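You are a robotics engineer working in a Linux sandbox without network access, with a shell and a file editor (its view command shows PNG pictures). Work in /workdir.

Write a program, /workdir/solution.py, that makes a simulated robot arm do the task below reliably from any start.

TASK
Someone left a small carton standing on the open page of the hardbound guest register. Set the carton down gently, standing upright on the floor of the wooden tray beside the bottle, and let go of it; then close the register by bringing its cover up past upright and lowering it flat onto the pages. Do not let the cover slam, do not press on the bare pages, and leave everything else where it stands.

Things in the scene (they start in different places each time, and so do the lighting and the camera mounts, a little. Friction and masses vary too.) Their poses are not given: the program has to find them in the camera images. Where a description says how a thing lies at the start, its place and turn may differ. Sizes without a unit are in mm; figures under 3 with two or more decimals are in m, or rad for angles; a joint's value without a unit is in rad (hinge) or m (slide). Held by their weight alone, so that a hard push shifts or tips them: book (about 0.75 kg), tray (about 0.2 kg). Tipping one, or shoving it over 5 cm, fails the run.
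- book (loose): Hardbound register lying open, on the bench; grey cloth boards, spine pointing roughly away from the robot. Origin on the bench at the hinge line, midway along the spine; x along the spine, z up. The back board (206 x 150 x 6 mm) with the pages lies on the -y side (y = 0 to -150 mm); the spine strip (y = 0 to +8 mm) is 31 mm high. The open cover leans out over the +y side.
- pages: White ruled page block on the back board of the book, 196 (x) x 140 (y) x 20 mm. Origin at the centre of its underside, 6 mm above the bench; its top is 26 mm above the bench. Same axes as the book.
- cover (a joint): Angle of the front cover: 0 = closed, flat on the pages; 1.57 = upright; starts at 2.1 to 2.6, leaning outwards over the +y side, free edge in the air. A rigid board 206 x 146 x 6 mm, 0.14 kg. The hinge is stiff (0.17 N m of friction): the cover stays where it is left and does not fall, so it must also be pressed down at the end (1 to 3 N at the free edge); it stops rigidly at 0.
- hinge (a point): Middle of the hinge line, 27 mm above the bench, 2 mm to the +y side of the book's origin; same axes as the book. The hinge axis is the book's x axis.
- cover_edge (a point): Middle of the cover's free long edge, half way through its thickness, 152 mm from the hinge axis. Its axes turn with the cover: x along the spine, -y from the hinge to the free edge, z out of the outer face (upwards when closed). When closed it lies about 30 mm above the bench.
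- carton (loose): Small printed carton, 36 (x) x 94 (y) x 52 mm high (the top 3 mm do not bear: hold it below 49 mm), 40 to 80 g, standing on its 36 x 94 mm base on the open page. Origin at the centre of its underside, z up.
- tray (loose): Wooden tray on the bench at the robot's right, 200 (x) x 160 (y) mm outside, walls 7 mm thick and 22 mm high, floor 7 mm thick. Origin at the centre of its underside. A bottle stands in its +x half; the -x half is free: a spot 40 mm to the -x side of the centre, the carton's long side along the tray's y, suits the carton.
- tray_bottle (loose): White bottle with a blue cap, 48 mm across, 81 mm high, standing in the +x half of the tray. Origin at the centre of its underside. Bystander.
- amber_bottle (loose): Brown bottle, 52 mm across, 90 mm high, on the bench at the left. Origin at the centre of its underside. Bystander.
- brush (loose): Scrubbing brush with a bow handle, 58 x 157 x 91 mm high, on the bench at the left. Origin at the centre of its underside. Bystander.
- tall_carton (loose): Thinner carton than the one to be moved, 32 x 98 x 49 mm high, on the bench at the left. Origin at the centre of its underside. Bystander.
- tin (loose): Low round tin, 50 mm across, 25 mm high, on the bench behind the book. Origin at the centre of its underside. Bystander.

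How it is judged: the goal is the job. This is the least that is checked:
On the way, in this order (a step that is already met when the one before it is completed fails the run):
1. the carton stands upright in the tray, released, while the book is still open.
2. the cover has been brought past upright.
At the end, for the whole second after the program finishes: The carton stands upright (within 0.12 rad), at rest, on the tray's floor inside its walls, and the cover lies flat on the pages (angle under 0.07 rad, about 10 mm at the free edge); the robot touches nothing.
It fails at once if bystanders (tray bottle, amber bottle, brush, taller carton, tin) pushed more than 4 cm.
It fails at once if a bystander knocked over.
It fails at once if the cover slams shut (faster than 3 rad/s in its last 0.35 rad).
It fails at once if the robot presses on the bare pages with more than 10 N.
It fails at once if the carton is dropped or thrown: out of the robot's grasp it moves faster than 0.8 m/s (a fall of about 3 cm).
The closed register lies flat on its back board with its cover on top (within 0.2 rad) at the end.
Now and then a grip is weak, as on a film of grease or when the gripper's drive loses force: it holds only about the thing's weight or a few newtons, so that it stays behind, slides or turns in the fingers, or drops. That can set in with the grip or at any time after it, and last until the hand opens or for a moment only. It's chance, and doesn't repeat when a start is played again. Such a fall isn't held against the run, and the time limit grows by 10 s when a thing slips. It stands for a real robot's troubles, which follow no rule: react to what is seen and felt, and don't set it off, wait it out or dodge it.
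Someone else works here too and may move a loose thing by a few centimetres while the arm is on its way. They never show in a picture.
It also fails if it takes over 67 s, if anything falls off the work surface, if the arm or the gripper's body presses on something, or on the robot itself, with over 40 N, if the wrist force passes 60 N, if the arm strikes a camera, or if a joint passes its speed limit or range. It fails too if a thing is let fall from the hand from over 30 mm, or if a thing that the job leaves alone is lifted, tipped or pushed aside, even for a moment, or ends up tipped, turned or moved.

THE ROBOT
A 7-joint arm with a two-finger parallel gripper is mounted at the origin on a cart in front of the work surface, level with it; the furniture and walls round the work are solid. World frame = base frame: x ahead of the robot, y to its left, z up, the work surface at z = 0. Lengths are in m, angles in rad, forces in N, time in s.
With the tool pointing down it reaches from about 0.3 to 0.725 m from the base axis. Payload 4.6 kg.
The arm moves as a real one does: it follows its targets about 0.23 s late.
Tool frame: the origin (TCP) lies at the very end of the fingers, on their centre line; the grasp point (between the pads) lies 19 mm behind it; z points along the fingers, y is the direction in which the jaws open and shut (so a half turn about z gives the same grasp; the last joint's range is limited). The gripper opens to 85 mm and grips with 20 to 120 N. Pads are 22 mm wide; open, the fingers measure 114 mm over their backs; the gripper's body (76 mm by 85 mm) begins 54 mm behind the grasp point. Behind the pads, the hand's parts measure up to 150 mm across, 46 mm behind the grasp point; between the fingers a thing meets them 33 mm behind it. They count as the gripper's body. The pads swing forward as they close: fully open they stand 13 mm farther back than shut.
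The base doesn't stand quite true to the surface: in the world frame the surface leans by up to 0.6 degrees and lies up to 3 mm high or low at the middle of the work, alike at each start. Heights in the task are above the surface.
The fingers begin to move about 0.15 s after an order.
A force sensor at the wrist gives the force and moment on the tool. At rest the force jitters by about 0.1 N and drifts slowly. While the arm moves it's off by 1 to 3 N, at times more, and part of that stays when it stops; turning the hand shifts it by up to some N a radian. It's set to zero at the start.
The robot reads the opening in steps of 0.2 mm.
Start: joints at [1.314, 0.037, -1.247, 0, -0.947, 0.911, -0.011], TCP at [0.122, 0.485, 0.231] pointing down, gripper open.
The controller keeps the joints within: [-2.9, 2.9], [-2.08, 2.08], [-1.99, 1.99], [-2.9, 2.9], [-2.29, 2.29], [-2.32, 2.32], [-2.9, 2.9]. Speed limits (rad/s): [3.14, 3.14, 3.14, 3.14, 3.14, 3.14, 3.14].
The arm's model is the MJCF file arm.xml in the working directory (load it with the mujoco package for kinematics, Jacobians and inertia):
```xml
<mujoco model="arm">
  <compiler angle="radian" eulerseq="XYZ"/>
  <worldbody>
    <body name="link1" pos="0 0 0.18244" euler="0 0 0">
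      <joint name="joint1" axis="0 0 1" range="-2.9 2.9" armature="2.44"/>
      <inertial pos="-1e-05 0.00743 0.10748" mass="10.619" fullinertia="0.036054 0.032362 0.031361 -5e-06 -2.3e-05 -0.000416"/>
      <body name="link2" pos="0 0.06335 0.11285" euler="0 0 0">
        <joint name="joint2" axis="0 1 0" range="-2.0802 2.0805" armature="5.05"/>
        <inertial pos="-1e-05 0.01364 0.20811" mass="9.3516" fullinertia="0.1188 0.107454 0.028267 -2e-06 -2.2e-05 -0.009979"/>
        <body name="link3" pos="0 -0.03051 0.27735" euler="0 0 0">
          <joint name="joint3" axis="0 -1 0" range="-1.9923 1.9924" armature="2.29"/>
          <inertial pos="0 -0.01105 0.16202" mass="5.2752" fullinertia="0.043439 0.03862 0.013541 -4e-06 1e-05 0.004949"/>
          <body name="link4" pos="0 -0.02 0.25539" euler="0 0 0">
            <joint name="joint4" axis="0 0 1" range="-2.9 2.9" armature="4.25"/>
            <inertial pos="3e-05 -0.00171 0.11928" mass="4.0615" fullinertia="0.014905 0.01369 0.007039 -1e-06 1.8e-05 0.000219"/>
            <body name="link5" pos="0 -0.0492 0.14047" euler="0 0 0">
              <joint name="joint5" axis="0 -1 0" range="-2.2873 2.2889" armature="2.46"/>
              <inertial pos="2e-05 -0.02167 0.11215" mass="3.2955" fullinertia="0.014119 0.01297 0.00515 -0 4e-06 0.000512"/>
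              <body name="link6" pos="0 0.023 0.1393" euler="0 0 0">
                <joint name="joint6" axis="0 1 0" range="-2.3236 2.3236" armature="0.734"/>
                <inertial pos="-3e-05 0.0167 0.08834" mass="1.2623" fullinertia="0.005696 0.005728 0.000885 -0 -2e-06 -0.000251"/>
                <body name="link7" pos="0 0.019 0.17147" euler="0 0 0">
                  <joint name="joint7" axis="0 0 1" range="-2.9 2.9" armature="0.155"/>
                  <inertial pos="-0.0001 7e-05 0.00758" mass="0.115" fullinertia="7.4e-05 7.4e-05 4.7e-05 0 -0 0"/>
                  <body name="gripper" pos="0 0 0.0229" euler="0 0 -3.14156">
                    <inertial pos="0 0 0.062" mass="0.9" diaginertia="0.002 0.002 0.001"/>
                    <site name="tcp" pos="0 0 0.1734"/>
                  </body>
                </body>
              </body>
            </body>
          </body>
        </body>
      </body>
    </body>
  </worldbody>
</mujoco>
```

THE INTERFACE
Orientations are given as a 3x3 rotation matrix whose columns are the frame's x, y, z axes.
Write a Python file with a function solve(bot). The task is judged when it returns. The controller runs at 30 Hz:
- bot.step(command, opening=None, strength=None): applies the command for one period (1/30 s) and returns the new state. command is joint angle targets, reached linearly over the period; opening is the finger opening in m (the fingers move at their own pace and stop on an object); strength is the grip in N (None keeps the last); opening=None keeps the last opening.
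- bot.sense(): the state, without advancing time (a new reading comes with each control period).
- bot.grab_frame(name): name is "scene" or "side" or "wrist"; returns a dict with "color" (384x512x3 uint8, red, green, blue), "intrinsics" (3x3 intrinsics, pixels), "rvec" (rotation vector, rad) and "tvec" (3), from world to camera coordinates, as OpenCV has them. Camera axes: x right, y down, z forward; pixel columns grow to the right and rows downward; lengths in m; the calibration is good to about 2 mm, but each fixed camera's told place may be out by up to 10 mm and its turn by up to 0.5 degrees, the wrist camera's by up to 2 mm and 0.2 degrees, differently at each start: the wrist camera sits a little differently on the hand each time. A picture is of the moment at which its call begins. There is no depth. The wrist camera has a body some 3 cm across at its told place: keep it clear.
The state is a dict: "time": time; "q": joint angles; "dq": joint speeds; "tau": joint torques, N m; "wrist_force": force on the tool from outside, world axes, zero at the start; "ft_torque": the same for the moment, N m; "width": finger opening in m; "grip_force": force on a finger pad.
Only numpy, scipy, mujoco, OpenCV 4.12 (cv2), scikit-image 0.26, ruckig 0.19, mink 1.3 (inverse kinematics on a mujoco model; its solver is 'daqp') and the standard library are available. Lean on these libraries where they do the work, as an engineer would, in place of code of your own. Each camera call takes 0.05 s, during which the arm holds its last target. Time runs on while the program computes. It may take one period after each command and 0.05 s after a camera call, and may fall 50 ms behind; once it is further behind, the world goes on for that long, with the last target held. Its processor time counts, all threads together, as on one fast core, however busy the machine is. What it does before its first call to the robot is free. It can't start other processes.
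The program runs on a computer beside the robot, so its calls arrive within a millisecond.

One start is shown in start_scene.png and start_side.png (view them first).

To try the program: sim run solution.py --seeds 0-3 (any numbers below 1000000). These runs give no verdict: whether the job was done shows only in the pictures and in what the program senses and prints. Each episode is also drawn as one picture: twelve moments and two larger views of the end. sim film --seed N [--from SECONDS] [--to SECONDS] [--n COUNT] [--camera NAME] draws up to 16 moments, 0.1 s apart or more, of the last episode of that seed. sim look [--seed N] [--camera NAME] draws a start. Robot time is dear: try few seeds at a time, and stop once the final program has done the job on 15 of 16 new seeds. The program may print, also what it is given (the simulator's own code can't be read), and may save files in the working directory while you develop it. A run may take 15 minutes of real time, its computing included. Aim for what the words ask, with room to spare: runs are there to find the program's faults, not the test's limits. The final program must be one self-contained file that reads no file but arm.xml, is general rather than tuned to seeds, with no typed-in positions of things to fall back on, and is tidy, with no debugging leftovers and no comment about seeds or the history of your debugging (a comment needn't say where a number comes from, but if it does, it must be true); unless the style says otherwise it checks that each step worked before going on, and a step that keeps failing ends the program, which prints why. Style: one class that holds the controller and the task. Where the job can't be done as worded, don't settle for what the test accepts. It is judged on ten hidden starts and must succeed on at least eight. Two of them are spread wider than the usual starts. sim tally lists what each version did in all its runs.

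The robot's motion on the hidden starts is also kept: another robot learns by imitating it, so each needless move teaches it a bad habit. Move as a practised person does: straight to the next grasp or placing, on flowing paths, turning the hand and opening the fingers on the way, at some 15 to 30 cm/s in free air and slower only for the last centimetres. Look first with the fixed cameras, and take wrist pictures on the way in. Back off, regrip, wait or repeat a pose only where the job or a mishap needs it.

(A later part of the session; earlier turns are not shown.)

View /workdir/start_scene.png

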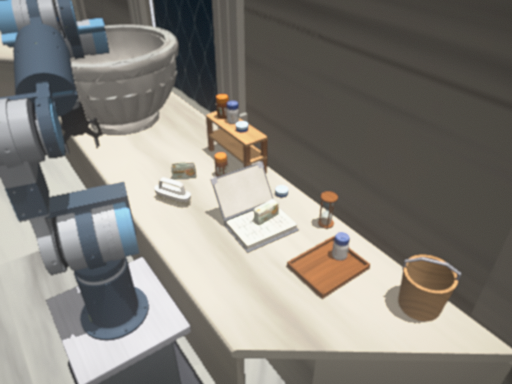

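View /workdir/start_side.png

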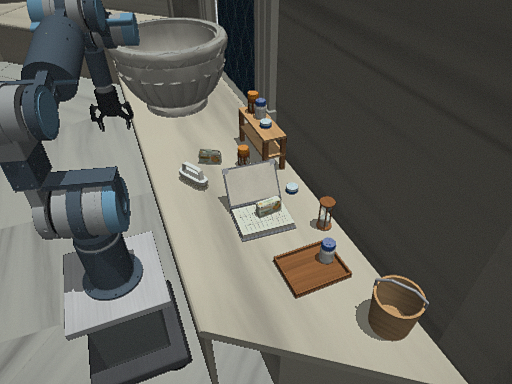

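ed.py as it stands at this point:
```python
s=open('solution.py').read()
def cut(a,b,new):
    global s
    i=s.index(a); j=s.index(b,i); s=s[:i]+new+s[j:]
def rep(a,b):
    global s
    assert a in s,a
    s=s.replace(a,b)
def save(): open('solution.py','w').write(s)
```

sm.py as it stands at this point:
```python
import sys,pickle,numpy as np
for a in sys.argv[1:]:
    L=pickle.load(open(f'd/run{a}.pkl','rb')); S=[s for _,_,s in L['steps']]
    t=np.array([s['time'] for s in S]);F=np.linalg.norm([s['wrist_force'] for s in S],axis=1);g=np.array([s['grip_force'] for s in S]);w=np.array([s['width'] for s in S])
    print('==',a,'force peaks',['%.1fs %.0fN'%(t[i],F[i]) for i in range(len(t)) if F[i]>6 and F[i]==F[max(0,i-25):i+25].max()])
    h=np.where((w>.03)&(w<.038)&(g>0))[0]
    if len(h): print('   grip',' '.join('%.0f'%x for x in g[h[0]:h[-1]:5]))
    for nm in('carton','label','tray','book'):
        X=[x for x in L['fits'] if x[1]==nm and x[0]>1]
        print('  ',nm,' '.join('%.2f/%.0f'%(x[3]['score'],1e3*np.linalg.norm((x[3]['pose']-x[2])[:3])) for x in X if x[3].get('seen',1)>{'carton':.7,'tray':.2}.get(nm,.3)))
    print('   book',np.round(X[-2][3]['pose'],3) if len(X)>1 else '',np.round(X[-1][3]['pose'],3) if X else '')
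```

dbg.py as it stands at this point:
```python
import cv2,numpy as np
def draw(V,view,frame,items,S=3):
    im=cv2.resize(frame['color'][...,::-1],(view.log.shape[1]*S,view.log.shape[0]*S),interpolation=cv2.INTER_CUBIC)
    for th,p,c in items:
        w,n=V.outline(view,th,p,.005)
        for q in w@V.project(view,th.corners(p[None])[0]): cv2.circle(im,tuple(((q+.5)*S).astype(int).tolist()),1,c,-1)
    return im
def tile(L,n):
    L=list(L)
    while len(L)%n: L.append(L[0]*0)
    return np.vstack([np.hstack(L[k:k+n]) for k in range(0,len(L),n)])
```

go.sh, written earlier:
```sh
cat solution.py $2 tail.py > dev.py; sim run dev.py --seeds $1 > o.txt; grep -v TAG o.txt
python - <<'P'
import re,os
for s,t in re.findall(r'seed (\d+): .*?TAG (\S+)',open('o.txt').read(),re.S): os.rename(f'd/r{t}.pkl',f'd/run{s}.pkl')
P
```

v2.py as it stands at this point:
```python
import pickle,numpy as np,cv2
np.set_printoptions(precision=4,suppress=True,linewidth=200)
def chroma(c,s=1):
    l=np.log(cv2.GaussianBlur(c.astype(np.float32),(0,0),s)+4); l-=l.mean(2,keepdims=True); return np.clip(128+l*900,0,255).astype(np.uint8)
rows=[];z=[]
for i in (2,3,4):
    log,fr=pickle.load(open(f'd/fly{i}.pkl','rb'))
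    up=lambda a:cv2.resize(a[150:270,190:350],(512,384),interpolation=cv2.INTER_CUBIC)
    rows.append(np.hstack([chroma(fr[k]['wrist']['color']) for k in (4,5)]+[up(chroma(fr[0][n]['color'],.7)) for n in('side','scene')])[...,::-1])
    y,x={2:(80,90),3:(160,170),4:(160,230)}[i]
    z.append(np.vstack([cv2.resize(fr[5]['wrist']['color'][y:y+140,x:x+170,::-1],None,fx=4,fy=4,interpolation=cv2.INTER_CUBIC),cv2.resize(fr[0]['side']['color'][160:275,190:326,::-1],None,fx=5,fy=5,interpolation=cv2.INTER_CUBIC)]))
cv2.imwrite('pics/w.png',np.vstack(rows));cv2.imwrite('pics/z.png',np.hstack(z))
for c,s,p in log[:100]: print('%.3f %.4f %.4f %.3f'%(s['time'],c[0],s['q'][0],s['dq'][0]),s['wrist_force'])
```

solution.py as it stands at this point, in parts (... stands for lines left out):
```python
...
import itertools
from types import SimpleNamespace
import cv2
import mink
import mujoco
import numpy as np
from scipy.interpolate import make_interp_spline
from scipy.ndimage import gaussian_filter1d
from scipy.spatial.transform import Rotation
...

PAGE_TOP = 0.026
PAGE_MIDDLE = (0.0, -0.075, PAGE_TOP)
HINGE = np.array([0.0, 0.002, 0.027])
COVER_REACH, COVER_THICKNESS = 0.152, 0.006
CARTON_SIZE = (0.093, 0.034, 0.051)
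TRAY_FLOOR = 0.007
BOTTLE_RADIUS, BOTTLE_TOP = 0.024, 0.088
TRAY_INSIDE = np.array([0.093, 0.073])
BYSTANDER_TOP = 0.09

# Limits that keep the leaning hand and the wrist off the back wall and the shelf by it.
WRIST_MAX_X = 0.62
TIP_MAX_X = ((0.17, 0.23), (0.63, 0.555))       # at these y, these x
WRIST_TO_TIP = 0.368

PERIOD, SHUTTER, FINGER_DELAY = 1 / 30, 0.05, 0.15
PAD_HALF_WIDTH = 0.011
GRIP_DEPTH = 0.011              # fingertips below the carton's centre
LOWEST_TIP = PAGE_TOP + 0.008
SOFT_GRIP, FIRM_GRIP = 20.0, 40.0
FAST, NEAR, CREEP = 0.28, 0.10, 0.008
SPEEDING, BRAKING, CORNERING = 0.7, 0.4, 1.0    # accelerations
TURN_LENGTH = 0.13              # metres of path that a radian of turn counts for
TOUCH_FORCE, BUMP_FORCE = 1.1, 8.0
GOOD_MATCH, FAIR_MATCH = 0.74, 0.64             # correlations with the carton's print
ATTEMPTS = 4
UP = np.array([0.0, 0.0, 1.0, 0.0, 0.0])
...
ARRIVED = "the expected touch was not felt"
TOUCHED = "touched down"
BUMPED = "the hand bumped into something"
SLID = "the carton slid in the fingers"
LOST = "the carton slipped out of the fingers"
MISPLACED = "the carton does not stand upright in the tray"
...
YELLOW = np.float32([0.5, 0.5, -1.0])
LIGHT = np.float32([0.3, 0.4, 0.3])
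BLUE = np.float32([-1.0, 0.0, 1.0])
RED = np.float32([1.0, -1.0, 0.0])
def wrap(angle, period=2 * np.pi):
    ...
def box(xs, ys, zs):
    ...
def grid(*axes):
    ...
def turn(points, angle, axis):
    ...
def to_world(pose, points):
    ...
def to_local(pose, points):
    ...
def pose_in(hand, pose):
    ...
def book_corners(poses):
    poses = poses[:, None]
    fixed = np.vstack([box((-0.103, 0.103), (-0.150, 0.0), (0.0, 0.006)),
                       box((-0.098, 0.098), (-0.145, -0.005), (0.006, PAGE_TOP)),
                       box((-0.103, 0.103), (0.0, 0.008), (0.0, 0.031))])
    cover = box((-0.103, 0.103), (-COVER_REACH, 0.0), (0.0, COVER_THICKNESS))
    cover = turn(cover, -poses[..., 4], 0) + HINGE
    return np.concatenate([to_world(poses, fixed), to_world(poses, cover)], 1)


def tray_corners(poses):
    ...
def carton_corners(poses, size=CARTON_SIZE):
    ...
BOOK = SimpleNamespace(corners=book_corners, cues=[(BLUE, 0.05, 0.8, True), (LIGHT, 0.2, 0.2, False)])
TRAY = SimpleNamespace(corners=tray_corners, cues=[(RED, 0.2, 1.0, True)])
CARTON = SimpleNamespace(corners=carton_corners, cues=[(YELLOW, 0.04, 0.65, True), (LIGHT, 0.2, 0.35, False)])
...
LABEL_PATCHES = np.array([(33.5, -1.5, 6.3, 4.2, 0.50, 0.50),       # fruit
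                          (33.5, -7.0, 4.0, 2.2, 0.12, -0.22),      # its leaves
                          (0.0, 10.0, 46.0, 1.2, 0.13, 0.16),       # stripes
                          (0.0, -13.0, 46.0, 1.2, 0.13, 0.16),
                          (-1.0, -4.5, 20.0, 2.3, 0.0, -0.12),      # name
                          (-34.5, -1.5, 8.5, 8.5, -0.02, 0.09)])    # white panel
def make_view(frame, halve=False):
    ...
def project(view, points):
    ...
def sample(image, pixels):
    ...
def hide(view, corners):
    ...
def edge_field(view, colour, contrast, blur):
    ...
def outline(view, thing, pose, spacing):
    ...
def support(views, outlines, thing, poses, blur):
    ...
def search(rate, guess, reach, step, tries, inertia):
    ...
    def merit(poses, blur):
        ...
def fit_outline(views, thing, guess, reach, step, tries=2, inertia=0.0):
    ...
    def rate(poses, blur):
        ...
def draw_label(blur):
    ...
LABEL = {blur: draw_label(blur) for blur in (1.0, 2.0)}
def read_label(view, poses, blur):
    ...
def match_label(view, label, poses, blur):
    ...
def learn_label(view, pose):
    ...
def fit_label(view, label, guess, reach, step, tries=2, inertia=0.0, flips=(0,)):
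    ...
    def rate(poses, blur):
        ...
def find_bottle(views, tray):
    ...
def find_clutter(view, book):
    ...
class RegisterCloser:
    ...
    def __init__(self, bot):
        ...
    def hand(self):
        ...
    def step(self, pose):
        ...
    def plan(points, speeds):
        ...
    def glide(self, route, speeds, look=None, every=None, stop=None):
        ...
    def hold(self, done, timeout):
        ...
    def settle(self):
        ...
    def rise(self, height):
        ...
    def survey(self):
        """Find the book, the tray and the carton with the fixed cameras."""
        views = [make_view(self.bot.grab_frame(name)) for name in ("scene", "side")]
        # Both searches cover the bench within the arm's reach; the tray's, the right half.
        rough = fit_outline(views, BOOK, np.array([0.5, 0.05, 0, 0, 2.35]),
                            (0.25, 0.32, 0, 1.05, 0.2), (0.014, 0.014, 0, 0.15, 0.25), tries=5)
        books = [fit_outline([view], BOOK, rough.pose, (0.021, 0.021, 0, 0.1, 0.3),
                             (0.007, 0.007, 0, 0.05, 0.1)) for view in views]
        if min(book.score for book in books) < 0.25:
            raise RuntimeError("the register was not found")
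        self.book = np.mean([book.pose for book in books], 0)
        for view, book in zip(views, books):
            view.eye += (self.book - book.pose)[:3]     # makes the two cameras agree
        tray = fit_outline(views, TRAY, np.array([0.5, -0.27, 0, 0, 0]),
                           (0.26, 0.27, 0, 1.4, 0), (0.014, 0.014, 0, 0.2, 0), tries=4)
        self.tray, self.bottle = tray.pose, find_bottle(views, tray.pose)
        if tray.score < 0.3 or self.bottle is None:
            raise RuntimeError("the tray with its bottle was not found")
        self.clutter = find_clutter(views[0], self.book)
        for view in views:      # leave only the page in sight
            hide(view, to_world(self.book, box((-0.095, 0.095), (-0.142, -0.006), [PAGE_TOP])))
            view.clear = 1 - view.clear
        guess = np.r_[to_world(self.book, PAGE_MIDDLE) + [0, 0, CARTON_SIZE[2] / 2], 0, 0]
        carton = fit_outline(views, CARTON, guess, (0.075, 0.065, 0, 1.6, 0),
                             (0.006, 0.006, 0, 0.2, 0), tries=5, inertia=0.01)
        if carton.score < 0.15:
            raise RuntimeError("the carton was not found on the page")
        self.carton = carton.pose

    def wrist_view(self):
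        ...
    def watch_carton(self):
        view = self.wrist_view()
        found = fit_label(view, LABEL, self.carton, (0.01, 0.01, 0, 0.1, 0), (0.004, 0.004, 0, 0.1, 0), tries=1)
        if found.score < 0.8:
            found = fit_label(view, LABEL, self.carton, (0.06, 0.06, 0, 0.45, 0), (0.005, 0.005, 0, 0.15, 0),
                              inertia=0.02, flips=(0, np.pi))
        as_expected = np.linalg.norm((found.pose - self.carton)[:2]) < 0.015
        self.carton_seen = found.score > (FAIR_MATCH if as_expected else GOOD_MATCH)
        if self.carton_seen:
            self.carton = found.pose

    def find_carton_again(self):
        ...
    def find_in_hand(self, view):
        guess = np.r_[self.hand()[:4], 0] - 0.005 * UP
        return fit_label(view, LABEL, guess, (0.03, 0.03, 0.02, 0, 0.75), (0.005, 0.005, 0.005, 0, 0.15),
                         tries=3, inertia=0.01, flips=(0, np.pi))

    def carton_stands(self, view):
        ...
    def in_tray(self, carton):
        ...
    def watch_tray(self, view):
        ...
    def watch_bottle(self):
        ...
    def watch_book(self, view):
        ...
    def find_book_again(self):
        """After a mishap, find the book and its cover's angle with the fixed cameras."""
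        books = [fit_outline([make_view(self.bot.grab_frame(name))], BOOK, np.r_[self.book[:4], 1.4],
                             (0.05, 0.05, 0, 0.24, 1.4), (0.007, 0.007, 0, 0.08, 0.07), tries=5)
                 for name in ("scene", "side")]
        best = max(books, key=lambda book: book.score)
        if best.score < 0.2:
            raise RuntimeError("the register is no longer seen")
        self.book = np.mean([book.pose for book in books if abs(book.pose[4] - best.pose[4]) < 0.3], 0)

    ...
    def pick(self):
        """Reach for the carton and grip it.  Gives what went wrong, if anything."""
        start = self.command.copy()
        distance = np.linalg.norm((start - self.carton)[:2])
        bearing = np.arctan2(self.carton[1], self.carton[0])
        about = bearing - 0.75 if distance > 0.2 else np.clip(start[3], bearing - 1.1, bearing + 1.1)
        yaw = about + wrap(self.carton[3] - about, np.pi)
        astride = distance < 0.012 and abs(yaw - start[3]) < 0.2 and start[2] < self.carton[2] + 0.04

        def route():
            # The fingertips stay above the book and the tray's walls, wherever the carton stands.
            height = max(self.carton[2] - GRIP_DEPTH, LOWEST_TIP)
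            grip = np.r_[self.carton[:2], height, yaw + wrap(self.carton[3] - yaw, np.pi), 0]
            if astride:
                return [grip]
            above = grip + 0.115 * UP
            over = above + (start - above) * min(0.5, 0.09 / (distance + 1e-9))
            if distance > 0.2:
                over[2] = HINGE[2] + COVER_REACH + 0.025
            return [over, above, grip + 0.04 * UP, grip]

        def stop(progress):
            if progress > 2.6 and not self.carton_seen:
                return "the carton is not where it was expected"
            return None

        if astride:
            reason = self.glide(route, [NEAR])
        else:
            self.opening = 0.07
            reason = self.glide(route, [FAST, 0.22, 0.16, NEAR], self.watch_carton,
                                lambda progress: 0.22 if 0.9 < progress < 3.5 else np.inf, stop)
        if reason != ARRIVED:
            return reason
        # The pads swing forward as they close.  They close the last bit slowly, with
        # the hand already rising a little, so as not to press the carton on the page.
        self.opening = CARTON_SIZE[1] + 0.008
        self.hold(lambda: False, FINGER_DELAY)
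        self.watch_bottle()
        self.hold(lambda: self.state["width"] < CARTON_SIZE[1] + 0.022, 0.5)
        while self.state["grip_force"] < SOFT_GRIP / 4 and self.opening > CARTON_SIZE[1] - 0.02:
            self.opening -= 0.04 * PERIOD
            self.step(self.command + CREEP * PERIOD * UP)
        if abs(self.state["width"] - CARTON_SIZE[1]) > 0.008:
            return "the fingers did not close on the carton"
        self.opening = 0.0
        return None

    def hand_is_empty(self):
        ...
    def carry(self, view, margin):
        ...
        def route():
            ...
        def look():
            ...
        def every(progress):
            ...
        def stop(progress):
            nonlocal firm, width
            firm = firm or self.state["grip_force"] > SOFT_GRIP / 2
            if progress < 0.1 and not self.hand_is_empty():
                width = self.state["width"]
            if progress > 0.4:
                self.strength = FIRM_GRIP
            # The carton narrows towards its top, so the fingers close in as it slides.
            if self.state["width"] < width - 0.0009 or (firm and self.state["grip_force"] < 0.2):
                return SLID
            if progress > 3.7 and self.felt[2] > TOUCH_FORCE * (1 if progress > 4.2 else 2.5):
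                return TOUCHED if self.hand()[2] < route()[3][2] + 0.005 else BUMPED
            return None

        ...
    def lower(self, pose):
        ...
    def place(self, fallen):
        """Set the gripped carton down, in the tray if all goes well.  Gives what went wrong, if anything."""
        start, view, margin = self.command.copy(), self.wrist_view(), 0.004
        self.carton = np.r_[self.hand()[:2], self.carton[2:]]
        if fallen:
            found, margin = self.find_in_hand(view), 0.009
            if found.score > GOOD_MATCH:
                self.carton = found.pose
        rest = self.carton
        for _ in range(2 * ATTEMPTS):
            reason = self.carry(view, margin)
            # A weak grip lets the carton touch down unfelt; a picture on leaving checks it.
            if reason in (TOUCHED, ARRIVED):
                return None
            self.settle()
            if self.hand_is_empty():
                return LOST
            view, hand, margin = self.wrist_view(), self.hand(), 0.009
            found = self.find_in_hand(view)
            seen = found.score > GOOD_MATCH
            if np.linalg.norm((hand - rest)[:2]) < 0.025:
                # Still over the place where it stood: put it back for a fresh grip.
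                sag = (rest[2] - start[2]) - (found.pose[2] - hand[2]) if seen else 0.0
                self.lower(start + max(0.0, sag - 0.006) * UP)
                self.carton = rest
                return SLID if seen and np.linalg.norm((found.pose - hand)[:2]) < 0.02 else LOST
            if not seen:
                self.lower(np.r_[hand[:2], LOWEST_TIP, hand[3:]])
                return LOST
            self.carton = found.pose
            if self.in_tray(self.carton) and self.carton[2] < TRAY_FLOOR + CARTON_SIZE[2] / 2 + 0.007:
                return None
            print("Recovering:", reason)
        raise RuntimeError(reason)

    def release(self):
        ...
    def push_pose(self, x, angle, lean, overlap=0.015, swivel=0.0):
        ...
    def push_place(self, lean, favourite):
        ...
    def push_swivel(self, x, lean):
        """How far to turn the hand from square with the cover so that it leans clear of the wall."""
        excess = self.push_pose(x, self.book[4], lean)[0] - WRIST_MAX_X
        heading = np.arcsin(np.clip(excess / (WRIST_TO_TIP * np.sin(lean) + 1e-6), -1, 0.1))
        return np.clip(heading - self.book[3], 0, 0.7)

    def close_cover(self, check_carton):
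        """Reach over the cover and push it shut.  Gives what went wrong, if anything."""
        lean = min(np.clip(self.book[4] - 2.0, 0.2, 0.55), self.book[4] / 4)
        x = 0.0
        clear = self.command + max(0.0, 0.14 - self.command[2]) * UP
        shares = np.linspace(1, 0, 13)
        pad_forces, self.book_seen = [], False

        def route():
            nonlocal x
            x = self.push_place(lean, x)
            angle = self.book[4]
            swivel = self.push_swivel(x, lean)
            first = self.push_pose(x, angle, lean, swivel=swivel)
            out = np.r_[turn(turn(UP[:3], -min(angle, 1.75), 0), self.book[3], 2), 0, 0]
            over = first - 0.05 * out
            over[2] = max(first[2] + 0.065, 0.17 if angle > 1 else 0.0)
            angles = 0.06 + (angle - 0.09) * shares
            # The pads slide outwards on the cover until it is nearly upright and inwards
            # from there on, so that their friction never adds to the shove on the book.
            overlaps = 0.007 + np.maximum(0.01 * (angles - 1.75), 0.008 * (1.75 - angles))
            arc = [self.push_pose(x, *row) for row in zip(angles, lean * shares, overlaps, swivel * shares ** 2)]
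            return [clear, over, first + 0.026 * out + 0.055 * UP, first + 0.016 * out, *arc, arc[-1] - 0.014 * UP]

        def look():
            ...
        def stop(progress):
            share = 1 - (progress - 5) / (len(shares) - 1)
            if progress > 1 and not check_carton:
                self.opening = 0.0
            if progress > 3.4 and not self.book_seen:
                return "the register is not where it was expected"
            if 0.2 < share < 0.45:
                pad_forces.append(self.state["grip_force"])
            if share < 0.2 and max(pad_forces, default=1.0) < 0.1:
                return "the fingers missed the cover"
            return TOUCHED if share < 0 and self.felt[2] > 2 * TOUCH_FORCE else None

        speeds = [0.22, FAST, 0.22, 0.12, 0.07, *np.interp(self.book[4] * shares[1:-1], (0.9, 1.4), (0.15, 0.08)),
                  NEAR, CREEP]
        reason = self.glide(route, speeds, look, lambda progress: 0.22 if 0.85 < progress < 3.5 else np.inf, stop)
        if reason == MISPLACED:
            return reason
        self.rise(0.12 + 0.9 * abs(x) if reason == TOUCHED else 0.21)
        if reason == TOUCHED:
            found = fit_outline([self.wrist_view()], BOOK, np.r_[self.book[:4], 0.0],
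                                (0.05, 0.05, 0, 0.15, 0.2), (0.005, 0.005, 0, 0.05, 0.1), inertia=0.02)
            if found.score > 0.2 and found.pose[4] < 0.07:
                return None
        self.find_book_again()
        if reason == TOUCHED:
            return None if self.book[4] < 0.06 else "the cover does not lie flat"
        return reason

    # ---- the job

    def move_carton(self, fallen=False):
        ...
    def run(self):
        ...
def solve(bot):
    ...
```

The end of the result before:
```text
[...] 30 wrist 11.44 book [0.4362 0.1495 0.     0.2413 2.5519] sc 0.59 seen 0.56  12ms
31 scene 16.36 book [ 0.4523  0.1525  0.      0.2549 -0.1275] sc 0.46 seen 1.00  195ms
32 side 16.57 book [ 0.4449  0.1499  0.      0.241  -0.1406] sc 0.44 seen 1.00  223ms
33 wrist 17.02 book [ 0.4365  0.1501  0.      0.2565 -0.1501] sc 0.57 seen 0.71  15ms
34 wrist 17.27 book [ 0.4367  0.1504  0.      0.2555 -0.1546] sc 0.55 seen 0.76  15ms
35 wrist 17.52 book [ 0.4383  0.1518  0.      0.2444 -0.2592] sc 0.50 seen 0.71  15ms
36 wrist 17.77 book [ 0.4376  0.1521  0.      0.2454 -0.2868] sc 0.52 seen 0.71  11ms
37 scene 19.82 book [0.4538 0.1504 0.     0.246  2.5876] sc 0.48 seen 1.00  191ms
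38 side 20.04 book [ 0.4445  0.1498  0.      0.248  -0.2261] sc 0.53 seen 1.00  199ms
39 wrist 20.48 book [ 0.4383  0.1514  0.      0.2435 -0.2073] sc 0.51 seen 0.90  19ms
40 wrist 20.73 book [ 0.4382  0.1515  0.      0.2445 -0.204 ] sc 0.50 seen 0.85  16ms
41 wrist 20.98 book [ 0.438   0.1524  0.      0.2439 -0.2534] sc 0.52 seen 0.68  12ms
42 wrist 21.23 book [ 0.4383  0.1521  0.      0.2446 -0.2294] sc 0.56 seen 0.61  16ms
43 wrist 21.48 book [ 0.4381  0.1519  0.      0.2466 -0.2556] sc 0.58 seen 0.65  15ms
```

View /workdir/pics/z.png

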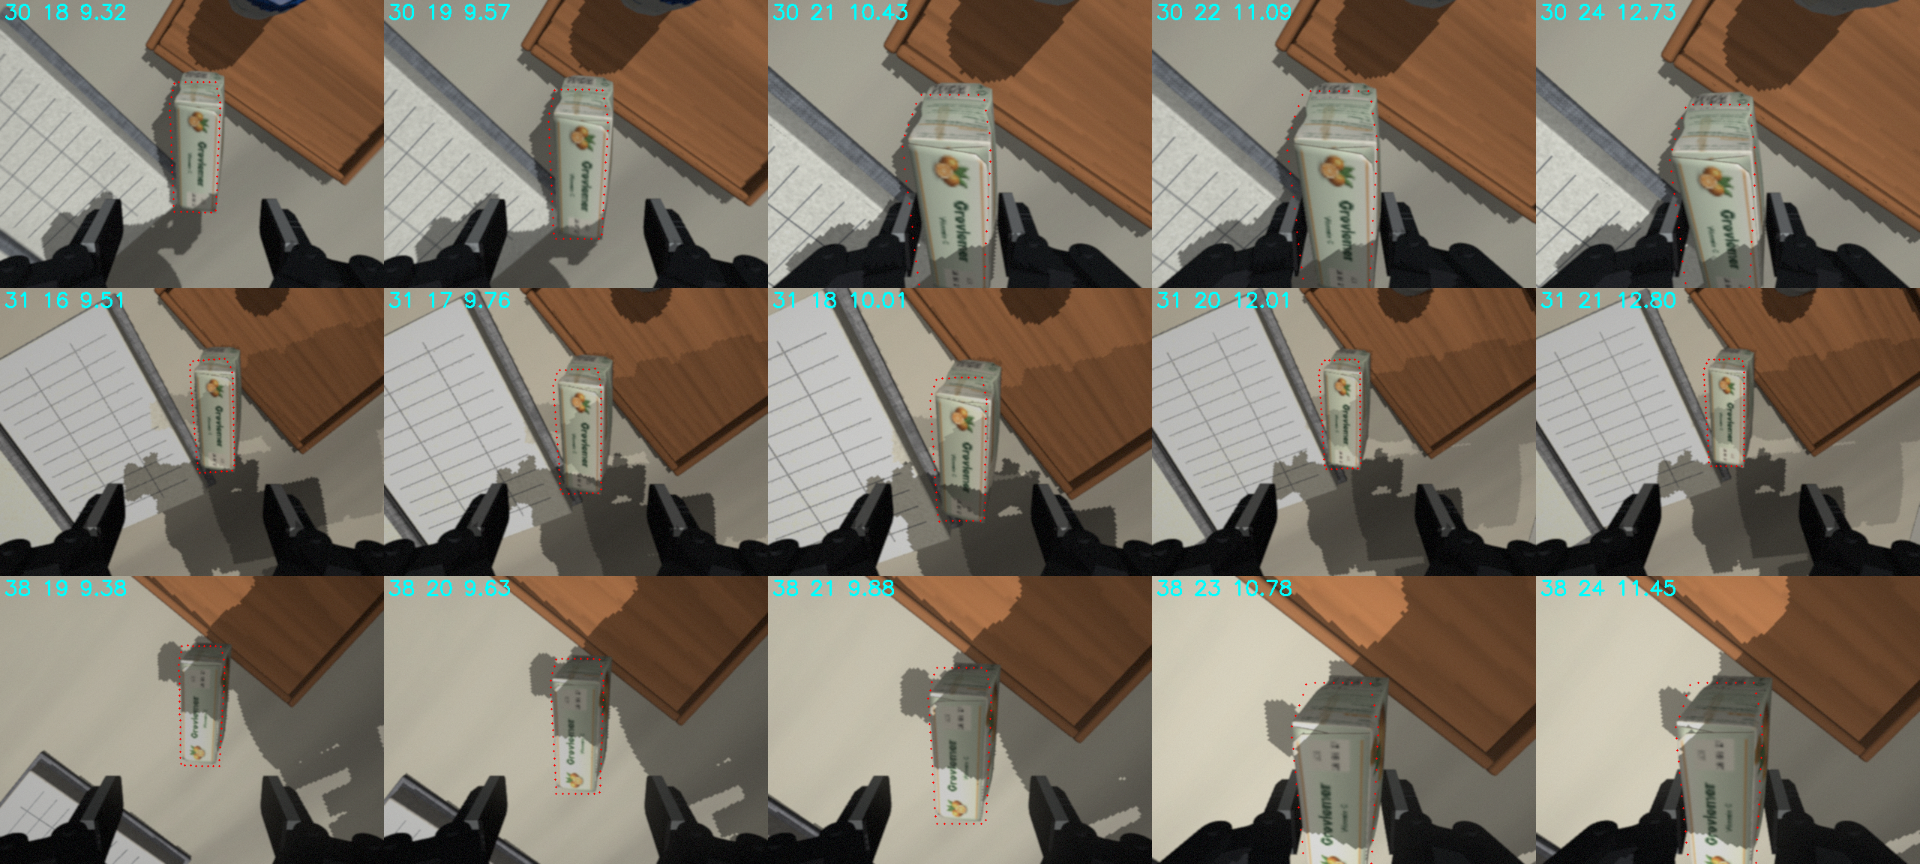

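```bash
cd /workdir; python - <<'E'
from ed import *
rep('self.state["width"] < width - 0.0009 or (firm and self.state["grip_force"] < 0.2):','narrowed or (firm and self.state["grip_force"] < 0.2):')
rep("as it slides.\n",'as it slides.\n            narrowed = self.state["width"] < min(width, GRIPPED_WIDTH) - 0.0009\n')
rep("LOWEST_TIP =","GRIPPED_WIDTH = 0.0355\nLOWEST_TIP =")
rep('if abs(self.state["width"] - CARTON_SIZE[1]) > 0.008:','if self.hand_is_empty() or self.state["width"] > CARTON_SIZE[1] + 0.014:')
rep("(0.03, 0.03, 0.02, 0, 0.75), (0.005, 0.005, 0.005, 0, 0.15)","(0.03, 0.03, 0.02, 0.05, 0.75), (0.005, 0.005, 0.005, 0.06, 0.15)")
rep("            if found.score > GOOD_MATCH:\n                self.carton = found.pose\n        rest","            if found.score > FAIR_MATCH:\n                self.carton = found.pose\n        rest")
cut("            seen = found.score","                self.lower(start",'''            seen = found.score > FAIR_MATCH
            sag = (rest[2] - start[2]) - (found.pose[2] - hand[2]) if seen else 0.0
            if np.linalg.norm((hand - rest)[:2]) < 0.025 and (sag > 0.005 or not fallen):
                # Still over the place where it stood: put it back for a fresh grip.
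''')
rep("turn(cover, -poses[..., 4], 0)","turn(cover, -np.maximum(poses[..., 4], 0), 0)")
rep('''np.r_[self.book[:4], 1.4],
                             (0.05, 0.05, 0, 0.24, 1.4), (0.007, 0.007, 0, 0.08, 0.07), tries=5)''','''self.book,
                             (0.07, 0.07, 0, 0.4, 0.3), (0.007, 0.007, 0, 0.08, 0.07), tries=4)''')
rep("            angle = self.book[4]\n","            angle = max(self.book[4], 0.1)\n")
rep("lean = min(np.clip(self.book[4] - 2.0, 0.2, 0.55), self.book[4] / 4)","lean = np.interp(self.book[4], (0.1, 1.0, 2.2, 2.55), (0.0, 0.2, 0.2, 0.55))")
rep("        pad_forces, self.book_seen = [], False\n","        felt_at, self.book_seen = None, False       # the cover's angle when the pads last felt it\n")
rep("            share = 1 - (progress - 5)","            nonlocal felt_at\n            share = 1 - (progress - 5)")
cut("            if 0.2 < share < 0.45:","                return \"the fingers missed",'''            _, y, z = to_local(self.book, self.hand()) - HINGE
            angle = np.arctan2(z - COVER_THICKNESS, -y)
            if progress > 4 and self.state["grip_force"] > 0.1:
                felt_at = angle
            if share < 0.6 and (self.book[4] if felt_at is None else felt_at) > angle + 0.7:
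''')
rep("        self.find_book_again()\n","        if felt_at is not None:\n            self.book[4] = felt_at\n        self.find_book_again()\n")
save()
E
{ bash go.sh 30-31 inj_drop.py; bash go.sh 38 inj_drop.py; bash go.sh 39 inj_miss.py; } | grep -v -e 'drop at'; python sm.py 30 31 38 39 | grep -E '==|book \['; sim tally | tail -3
```

```text
seed 30: ran (23.52 s, 1.49 s of it while the program computed)
  peaks (forces smoothed over 0.04 s; joint_speed as a share of its limit): {'wrist_N': 10.98, 'joint_speed': 0.34}
  printed:
    Recovering: the carton slid in the fingers
    Recovering: the carton slipped out of the fingers
    Done: the carton stands in the tray and the register is closed.
seed 31: ran (24.37 s, 1.36 s of it while the program computed)
  peaks (forces smoothed over 0.04 s; joint_speed as a share of its limit): {'wrist_N': 10.03, 'joint_speed': 0.35}
  printed:
    Recovering: the carton slipped out of the fingers
    Done: the carton stands in the tray and the register is closed.
seed 30 drawn, picture: /workdir/pics/film_94_30.png
seed 31 drawn, picture: /workdir/pics/film_94_31.png
2 run
seed 38: ran (23.52 s, 1.2 s of it while the program computed)
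  peaks (forces smoothed over 0.04 s; joint_speed as a share of its limit): {'wrist_N': 13.02, 'joint_speed': 0.26}
  printed:
    Recovering: the carton slipped out of the fingers
    Done: the carton stands in the tray and the register is closed.
seed 38 drawn, picture: /workdir/pics/film_95_38.png
1 run
seed 39: ran (27.93 s, 0.85 s of it while the program computed)
  peaks (forces smoothed over 0.04 s; joint_speed as a share of its limit): {'wrist_N': 12.68, 'joint_speed': 0.28}
  printed:
    Recovering: the fingers missed the cover
    Recovering: the expected touch was not felt
    Done: the carton stands in the tray and the register is closed.
seed 39 drawn, picture: /workdir/pics/film_96_39.png
1 run
== 30 force peaks ['21.4s 11N']
   book [ 0.519  0.087  0.    -0.046  2.293] [ 0.52   0.083  0.    -0.043  0.026]
== 31 force peaks ['5.2s 6N', '11.2s 8N', '22.2s 11N']
   book [ 0.556 -0.058  0.    -0.229  2.576] [ 0.557 -0.065  0.    -0.215  0.034]
== 38 force peaks ['4.6s 6N', '21.4s 14N']
   book [0.504 0.119 0.    0.02  2.313] [0.506 0.116 0.    0.026 0.031]
== 39 force peaks ['8.4s 8N', '25.7s 14N']
   book [0.441 0.143 0.    0.277 0.226] [0.441 0.143 0.    0.274 0.022]
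version 18, dev.py: 3 runs, on seeds 30-31,38; peak wrist force 13 N, highest fall 24 mm, largest shift of a thing to be left alone 0 mm
version 19, dev.py: 1 runs, on seeds 39; peak wrist force 13 N, highest fall 0 mm, largest shift of a thing to be left alone 0 mm
The program as it stands hasn't run.
```

```bash
cd /workdir; python - <<'E'
import re
s=open('solution.py').read()
for n in set(re.findall(r'def (\w+)',s))|set(re.findall(r'\b[A-Z][A-Z_]{2,}\b',s)):
    if len(re.findall(r'\b'+n+r'\b',s))<2: print('once:',n)
print(len(s.splitlines()),max(map(len,s.splitlines())))
E
sim run solution.py --seeds 1000-1007; sim run solution.py --seeds 1008-1015; sim tally | tail -2
```

```text
once: __init__
once: solve
once: INTER_LINEAR
once: BOTTLE_RADIUS
once: ZYX
883 116
seed 1000: ran (18.69 s, 0.41 s of it while the program computed)
  peaks (forces smoothed over 0.04 s; joint_speed as a share of its limit): {'wrist_N': 11.37, 'joint_speed': 0.28}
  printed:
    Done: the carton stands in the tray and the register is closed.
seed 1001: ran (17.73 s, 0.4 s of it while the program computed)
  peaks (forces smoothed over 0.04 s; joint_speed as a share of its limit): {'wrist_N': 10.75, 'joint_speed': 0.26}
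  printed:
    Done: the carton stands in the tray and the register is closed.
seed 1002: ran (18.21 s, 0.39 s of it while the program computed)
  peaks (forces smoothed over 0.04 s; joint_speed as a share of its limit): {'wrist_N': 13.29, 'joint_speed': 0.38}
  printed:
    Done: the carton stands in the tray and the register is closed.
seed 1003: ran (18.26 s, 0.42 s of it while the program computed)
  peaks (forces smoothed over 0.04 s; joint_speed as a share of its limit): {'wrist_N': 10.8, 'joint_speed': 0.35}
  printed:
    Done: the carton stands in the tray and the register is closed.
seed 1004: ran (17.67 s, 0.47 s of it while the program computed)
  peaks (forces smoothed over 0.04 s; joint_speed as a share of its limit): {'wrist_N': 10.74, 'joint_speed': 0.34}
  printed:
    Done: the carton stands in the tray and the register is closed.
seed 1005: ran (18.31 s, 0.53 s of it while the program computed)
  peaks (forces smoothed over 0.04 s; joint_speed as a share of its limit): {'wrist_N': 14.99, 'joint_speed': 0.24}
  printed:
    Done: the carton stands in the tray and the register is closed.
seed 1006: ran (18.08 s, 0.4 s of it while the program computed)
  peaks (forces smoothed over 0.04 s; joint_speed as a share of its limit): {'wrist_N': 11.27, 'joint_speed': 0.29}
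  printed:
    Done: the carton stands in the tray and the register is closed.
seed 1007: ran (17.67 s, 0.44 s of it while the program computed)
  peaks (forces smoothed over 0.04 s; joint_speed as a share of its limit): {'wrist_N': 12.94, 'joint_speed': 0.33}
  printed:
    Done: the carton stands in the tray and the register is closed.
seed 1000 drawn, picture: /workdir/pics/film_104_1000.png
seed 1001 drawn, picture: /workdir/pics/film_104_1001.png
seed 1002 drawn, picture: /workdir/pics/film_104_1002.png
seed 1003 drawn, picture: /workdir/pics/film_104_1003.png
seed 1004 drawn, picture: /workdir/pics/film_104_1004.png
seed 1005 drawn, picture: /workdir/pics/film_104_1005.png
seed 1006 drawn, picture: /workdir/pics/film_104_1006.png
seed 1007 drawn, picture: /workdir/pics/film_104_1007.png
8 run
seed 1008: ran (18.01 s, 0.33 s of it while the program computed)
  peaks (forces smoothed over 0.04 s; joint_speed as a share of its limit): {'wrist_N': 11.88, 'joint_speed': 0.29}
  printed:
    Done: the carton stands in the tray and the register is closed.
seed 1009: ran (17.62 s, 0.51 s of it while the program computed)
  peaks (forces smoothed over 0.04 s; joint_speed as a share of its limit): {'wrist_N': 19.94, 'joint_speed': 0.25}
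  printed:
    Done: the carton stands in the tray and the register is closed.
seed 1010: ran (17.66 s, 0.49 s of it while the program computed)
  peaks (forces smoothed over 0.04 s; joint_speed as a share of its limit): {'wrist_N': 11.14, 'joint_speed': 0.36}
  printed:
    Done: the carton stands in the tray and the register is closed.
seed 1011: ran (18.76 s, 0.38 s of it while the program computed)
  peaks (forces smoothed over 0.04 s; joint_speed as a share of its limit): {'wrist_N': 11.49, 'joint_speed': 0.3}
  printed:
    Done: the carton stands in the tray and the register is closed.
seed 1012: ran (18.57 s, 0.4 s of it while the program computed)
  peaks (forces smoothed over 0.04 s; joint_speed as a share of its limit): {'wrist_N': 10.75, 'joint_speed': 0.31}
  printed:
    Done: the carton stands in the tray and the register is closed.
seed 1013: ran (18.52 s, 0.34 s of it while the program computed)
  peaks (forces smoothed over 0.04 s; joint_speed as a share of its limit): {'wrist_N': 12.21, 'joint_speed': 0.3}
  printed:
    Done: the carton stands in the tray and the register is closed.
seed 1014: ran (18.52 s, 0.51 s of it while the program computed)
  peaks (forces smoothed over 0.04 s; joint_speed as a share of its limit): {'wrist_N': 11.2, 'joint_speed': 0.25}
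  printed:
    Done: the carton stands in the tray and the register is closed.
seed 1015: ran (17.13 s, 0.47 s of it while the program computed)
  peaks (forces smoothed over 0.04 s; joint_speed as a share of its limit): {'wrist_N': 12.98, 'joint_speed': 0.39}
  printed:
    Done: the carton stands in the tray and the register is closed.
seed 1008 drawn, picture: /workdir/pics/film_112_1008.png
seed 1009 drawn, picture: /workdir/pics/film_112_1009.png
seed 1010 drawn, picture: /workdir/pics/film_112_1010.png
seed 1011 drawn, picture: /workdir/pics/film_112_1011.png
seed 1012 drawn, picture: /workdir/pics/film_112_1012.png
seed 1013 drawn, picture: /workdir/pics/film_112_1013.png
seed 1014 drawn, picture: /workdir/pics/film_112_1014.png
seed 1015 drawn, picture: /workdir/pics/film_112_1015.png
8 run
version 19, dev.py: 1 runs, on seeds 39; peak wrist force 13 N, highest fall 0 mm, largest shift of a thing to be left alone 0 mm
version 20, solution.py as it stands: 16 runs, on seeds 1000-1015; peak wrist force 20 N, highest fall 0 mm, largest shift of a thing to be left alone 0 mm
```

```bash
cd /workdir; python - <<'E'
import glob,cv2
from dbg import *
L=[]
for s in range(1000,1016):
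    im=cv2.imread(glob.glob(f'pics/film_*_{s}.png')[0])[790:1060,760:1080]; im=cv2.resize(im,None,fx=1.5,fy=1.5,interpolation=cv2.INTER_CUBIC); cv2.putText(im,str(s),(380,25),0,.8,(0,255,255),2); L.append(im)
cv2.imwrite('pics/z.png',tile(L,4))
E
```

View /workdir/pics/z.png

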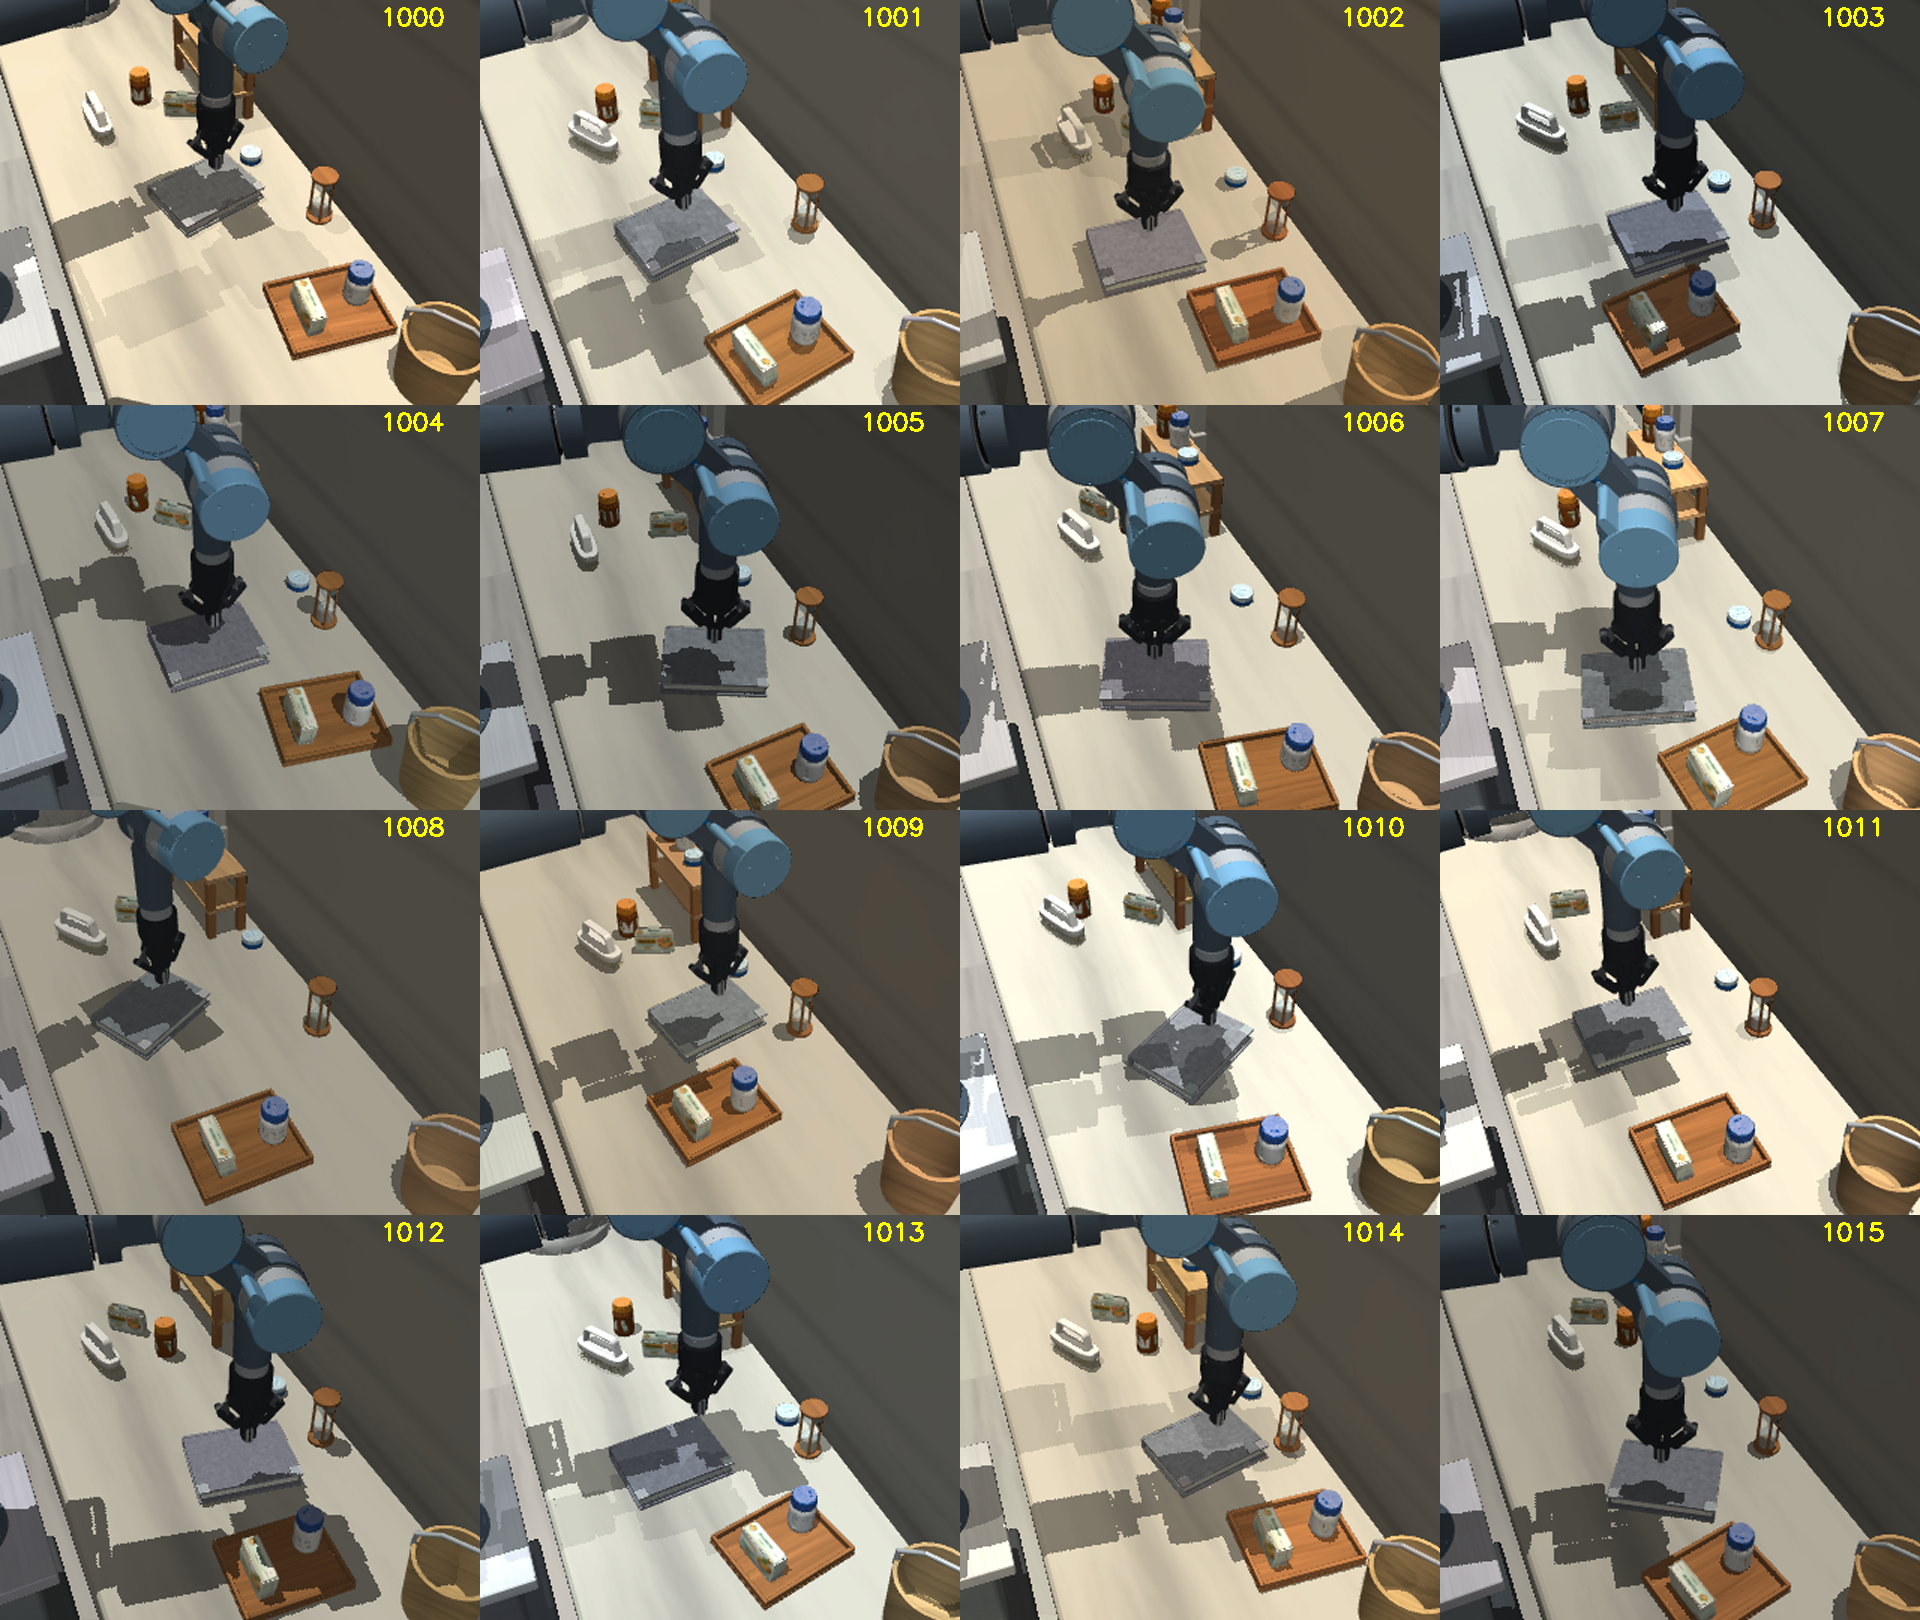

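```bash
cd /workdir; sed -i 's/^BOTTLE_RADIUS, BOTTLE_TOP = 0.024, 0.088/BOTTLE_TOP = 0.088/' solution.py; mkdir -p scratch; mv d o.txt o1 go.sh $(ls *.py | grep -v '^solution.py$') scratch/; rm -rf __pycache__; grep -n -i -e seed -e debug -e pickle -e 'open(' solution.py; sed -n 1,75p solution.py; sim run solution.py --seeds 1016; sim tally | tail -2; ls
```

```text
"""Move the carton from the open register to the tray, then close the register.

Things are found by fitting models to colour ratios, which shadows hardly change:
first in the fixed cameras, then in wrist pictures taken on the way.  The models
are box outlines and the print on the carton's top.  The cover is pushed shut
along its arc with the closed fingertips.

A pose is (x, y, z, yaw, angle).  The angle is the cover's for the book; for the
hand and the carton it is the tilt about their own y axis.  The hand's yaw is
the side its camera is on; the carton's is the direction of its long side.
"""
import itertools
from types import SimpleNamespace

import cv2
import mink
import mujoco
import numpy as np
from scipy.interpolate import make_interp_spline
from scipy.ndimage import gaussian_filter1d
from scipy.spatial.transform import Rotation

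cv2.setNumThreads(1)

PAGE_TOP = 0.026
PAGE_MIDDLE = (0.0, -0.075, PAGE_TOP)
HINGE = np.array([0.0, 0.002, 0.027])
COVER_REACH, COVER_THICKNESS = 0.152, 0.006
CARTON_SIZE = (0.093, 0.034, 0.051)
TRAY_FLOOR = 0.007
BOTTLE_TOP = 0.088
TRAY_INSIDE = np.array([0.093, 0.073])
BYSTANDER_TOP = 0.09

# Limits that keep the leaning hand and the wrist off the back wall and the shelf by it.
WRIST_MAX_X = 0.62
TIP_MAX_X = ((0.17, 0.23), (0.63, 0.555))       # at these y, these x
WRIST_TO_TIP = 0.368

PERIOD, SHUTTER, FINGER_DELAY = 1 / 30, 0.05, 0.15
PAD_HALF_WIDTH = 0.011
GRIP_DEPTH = 0.011              # fingertips below the carton's centre
GRIPPED_WIDTH = 0.0355
LOWEST_TIP = PAGE_TOP + 0.008
SOFT_GRIP, FIRM_GRIP = 20.0, 40.0
FAST, NEAR, CREEP = 0.28, 0.10, 0.008
SPEEDING, BRAKING, CORNERING = 0.7, 0.4, 1.0    # accelerations
TURN_LENGTH = 0.13              # metres of path that a radian of turn counts for
TOUCH_FORCE, BUMP_FORCE = 1.1, 8.0
GOOD_MATCH, FAIR_MATCH = 0.74, 0.64             # correlations with the carton's print
ATTEMPTS = 4
UP = np.array([0.0, 0.0, 1.0, 0.0, 0.0])

# Why a move ended.
ARRIVED = "the expected touch was not felt"
TOUCHED = "touched down"
BUMPED = "the hand bumped into something"
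SLID = "the carton slid in the fingers"
LOST = "the carton slipped out of the fingers"
MISPLACED = "the carton does not stand upright in the tray"

# Weights on log(R, G, B).
YELLOW = np.float32([0.5, 0.5, -1.0])
LIGHT = np.float32([0.3, 0.4, 0.3])
BLUE = np.float32([-1.0, 0.0, 1.0])
RED = np.float32([1.0, -1.0, 0.0])


# ---------------------------------------------------------------- geometry

def wrap(angle, period=2 * np.pi):
    return (angle + period / 2) % period - period / 2


def box(xs, ys, zs):
seed 1016: ran (17.82 s, 0.51 s of it while the program computed)
  peaks (forces smoothed over 0.04 s; joint_speed as a share of its limit): {'wrist_N': 12.06, 'joint_speed': 0.28}
  printed:
    Done: the carton stands in the tray and the register is closed.
seed 1016 drawn, picture: /workdir/pics/film_113_1016.png
1 run
version 20, solution.py: 16 runs, on seeds 1000-1015; peak wrist force 20 N, highest fall 0 mm, largest shift of a thing to be left alone 0 mm
version 21, solution.py as it stands: 1 runs, on seeds 1016; peak wrist force 12 N, highest fall 0 mm, largest shift of a thing to be left alone 0 mm
arm.xml
pics
scratch
solution.py
start_scene.png
start_side.png
```

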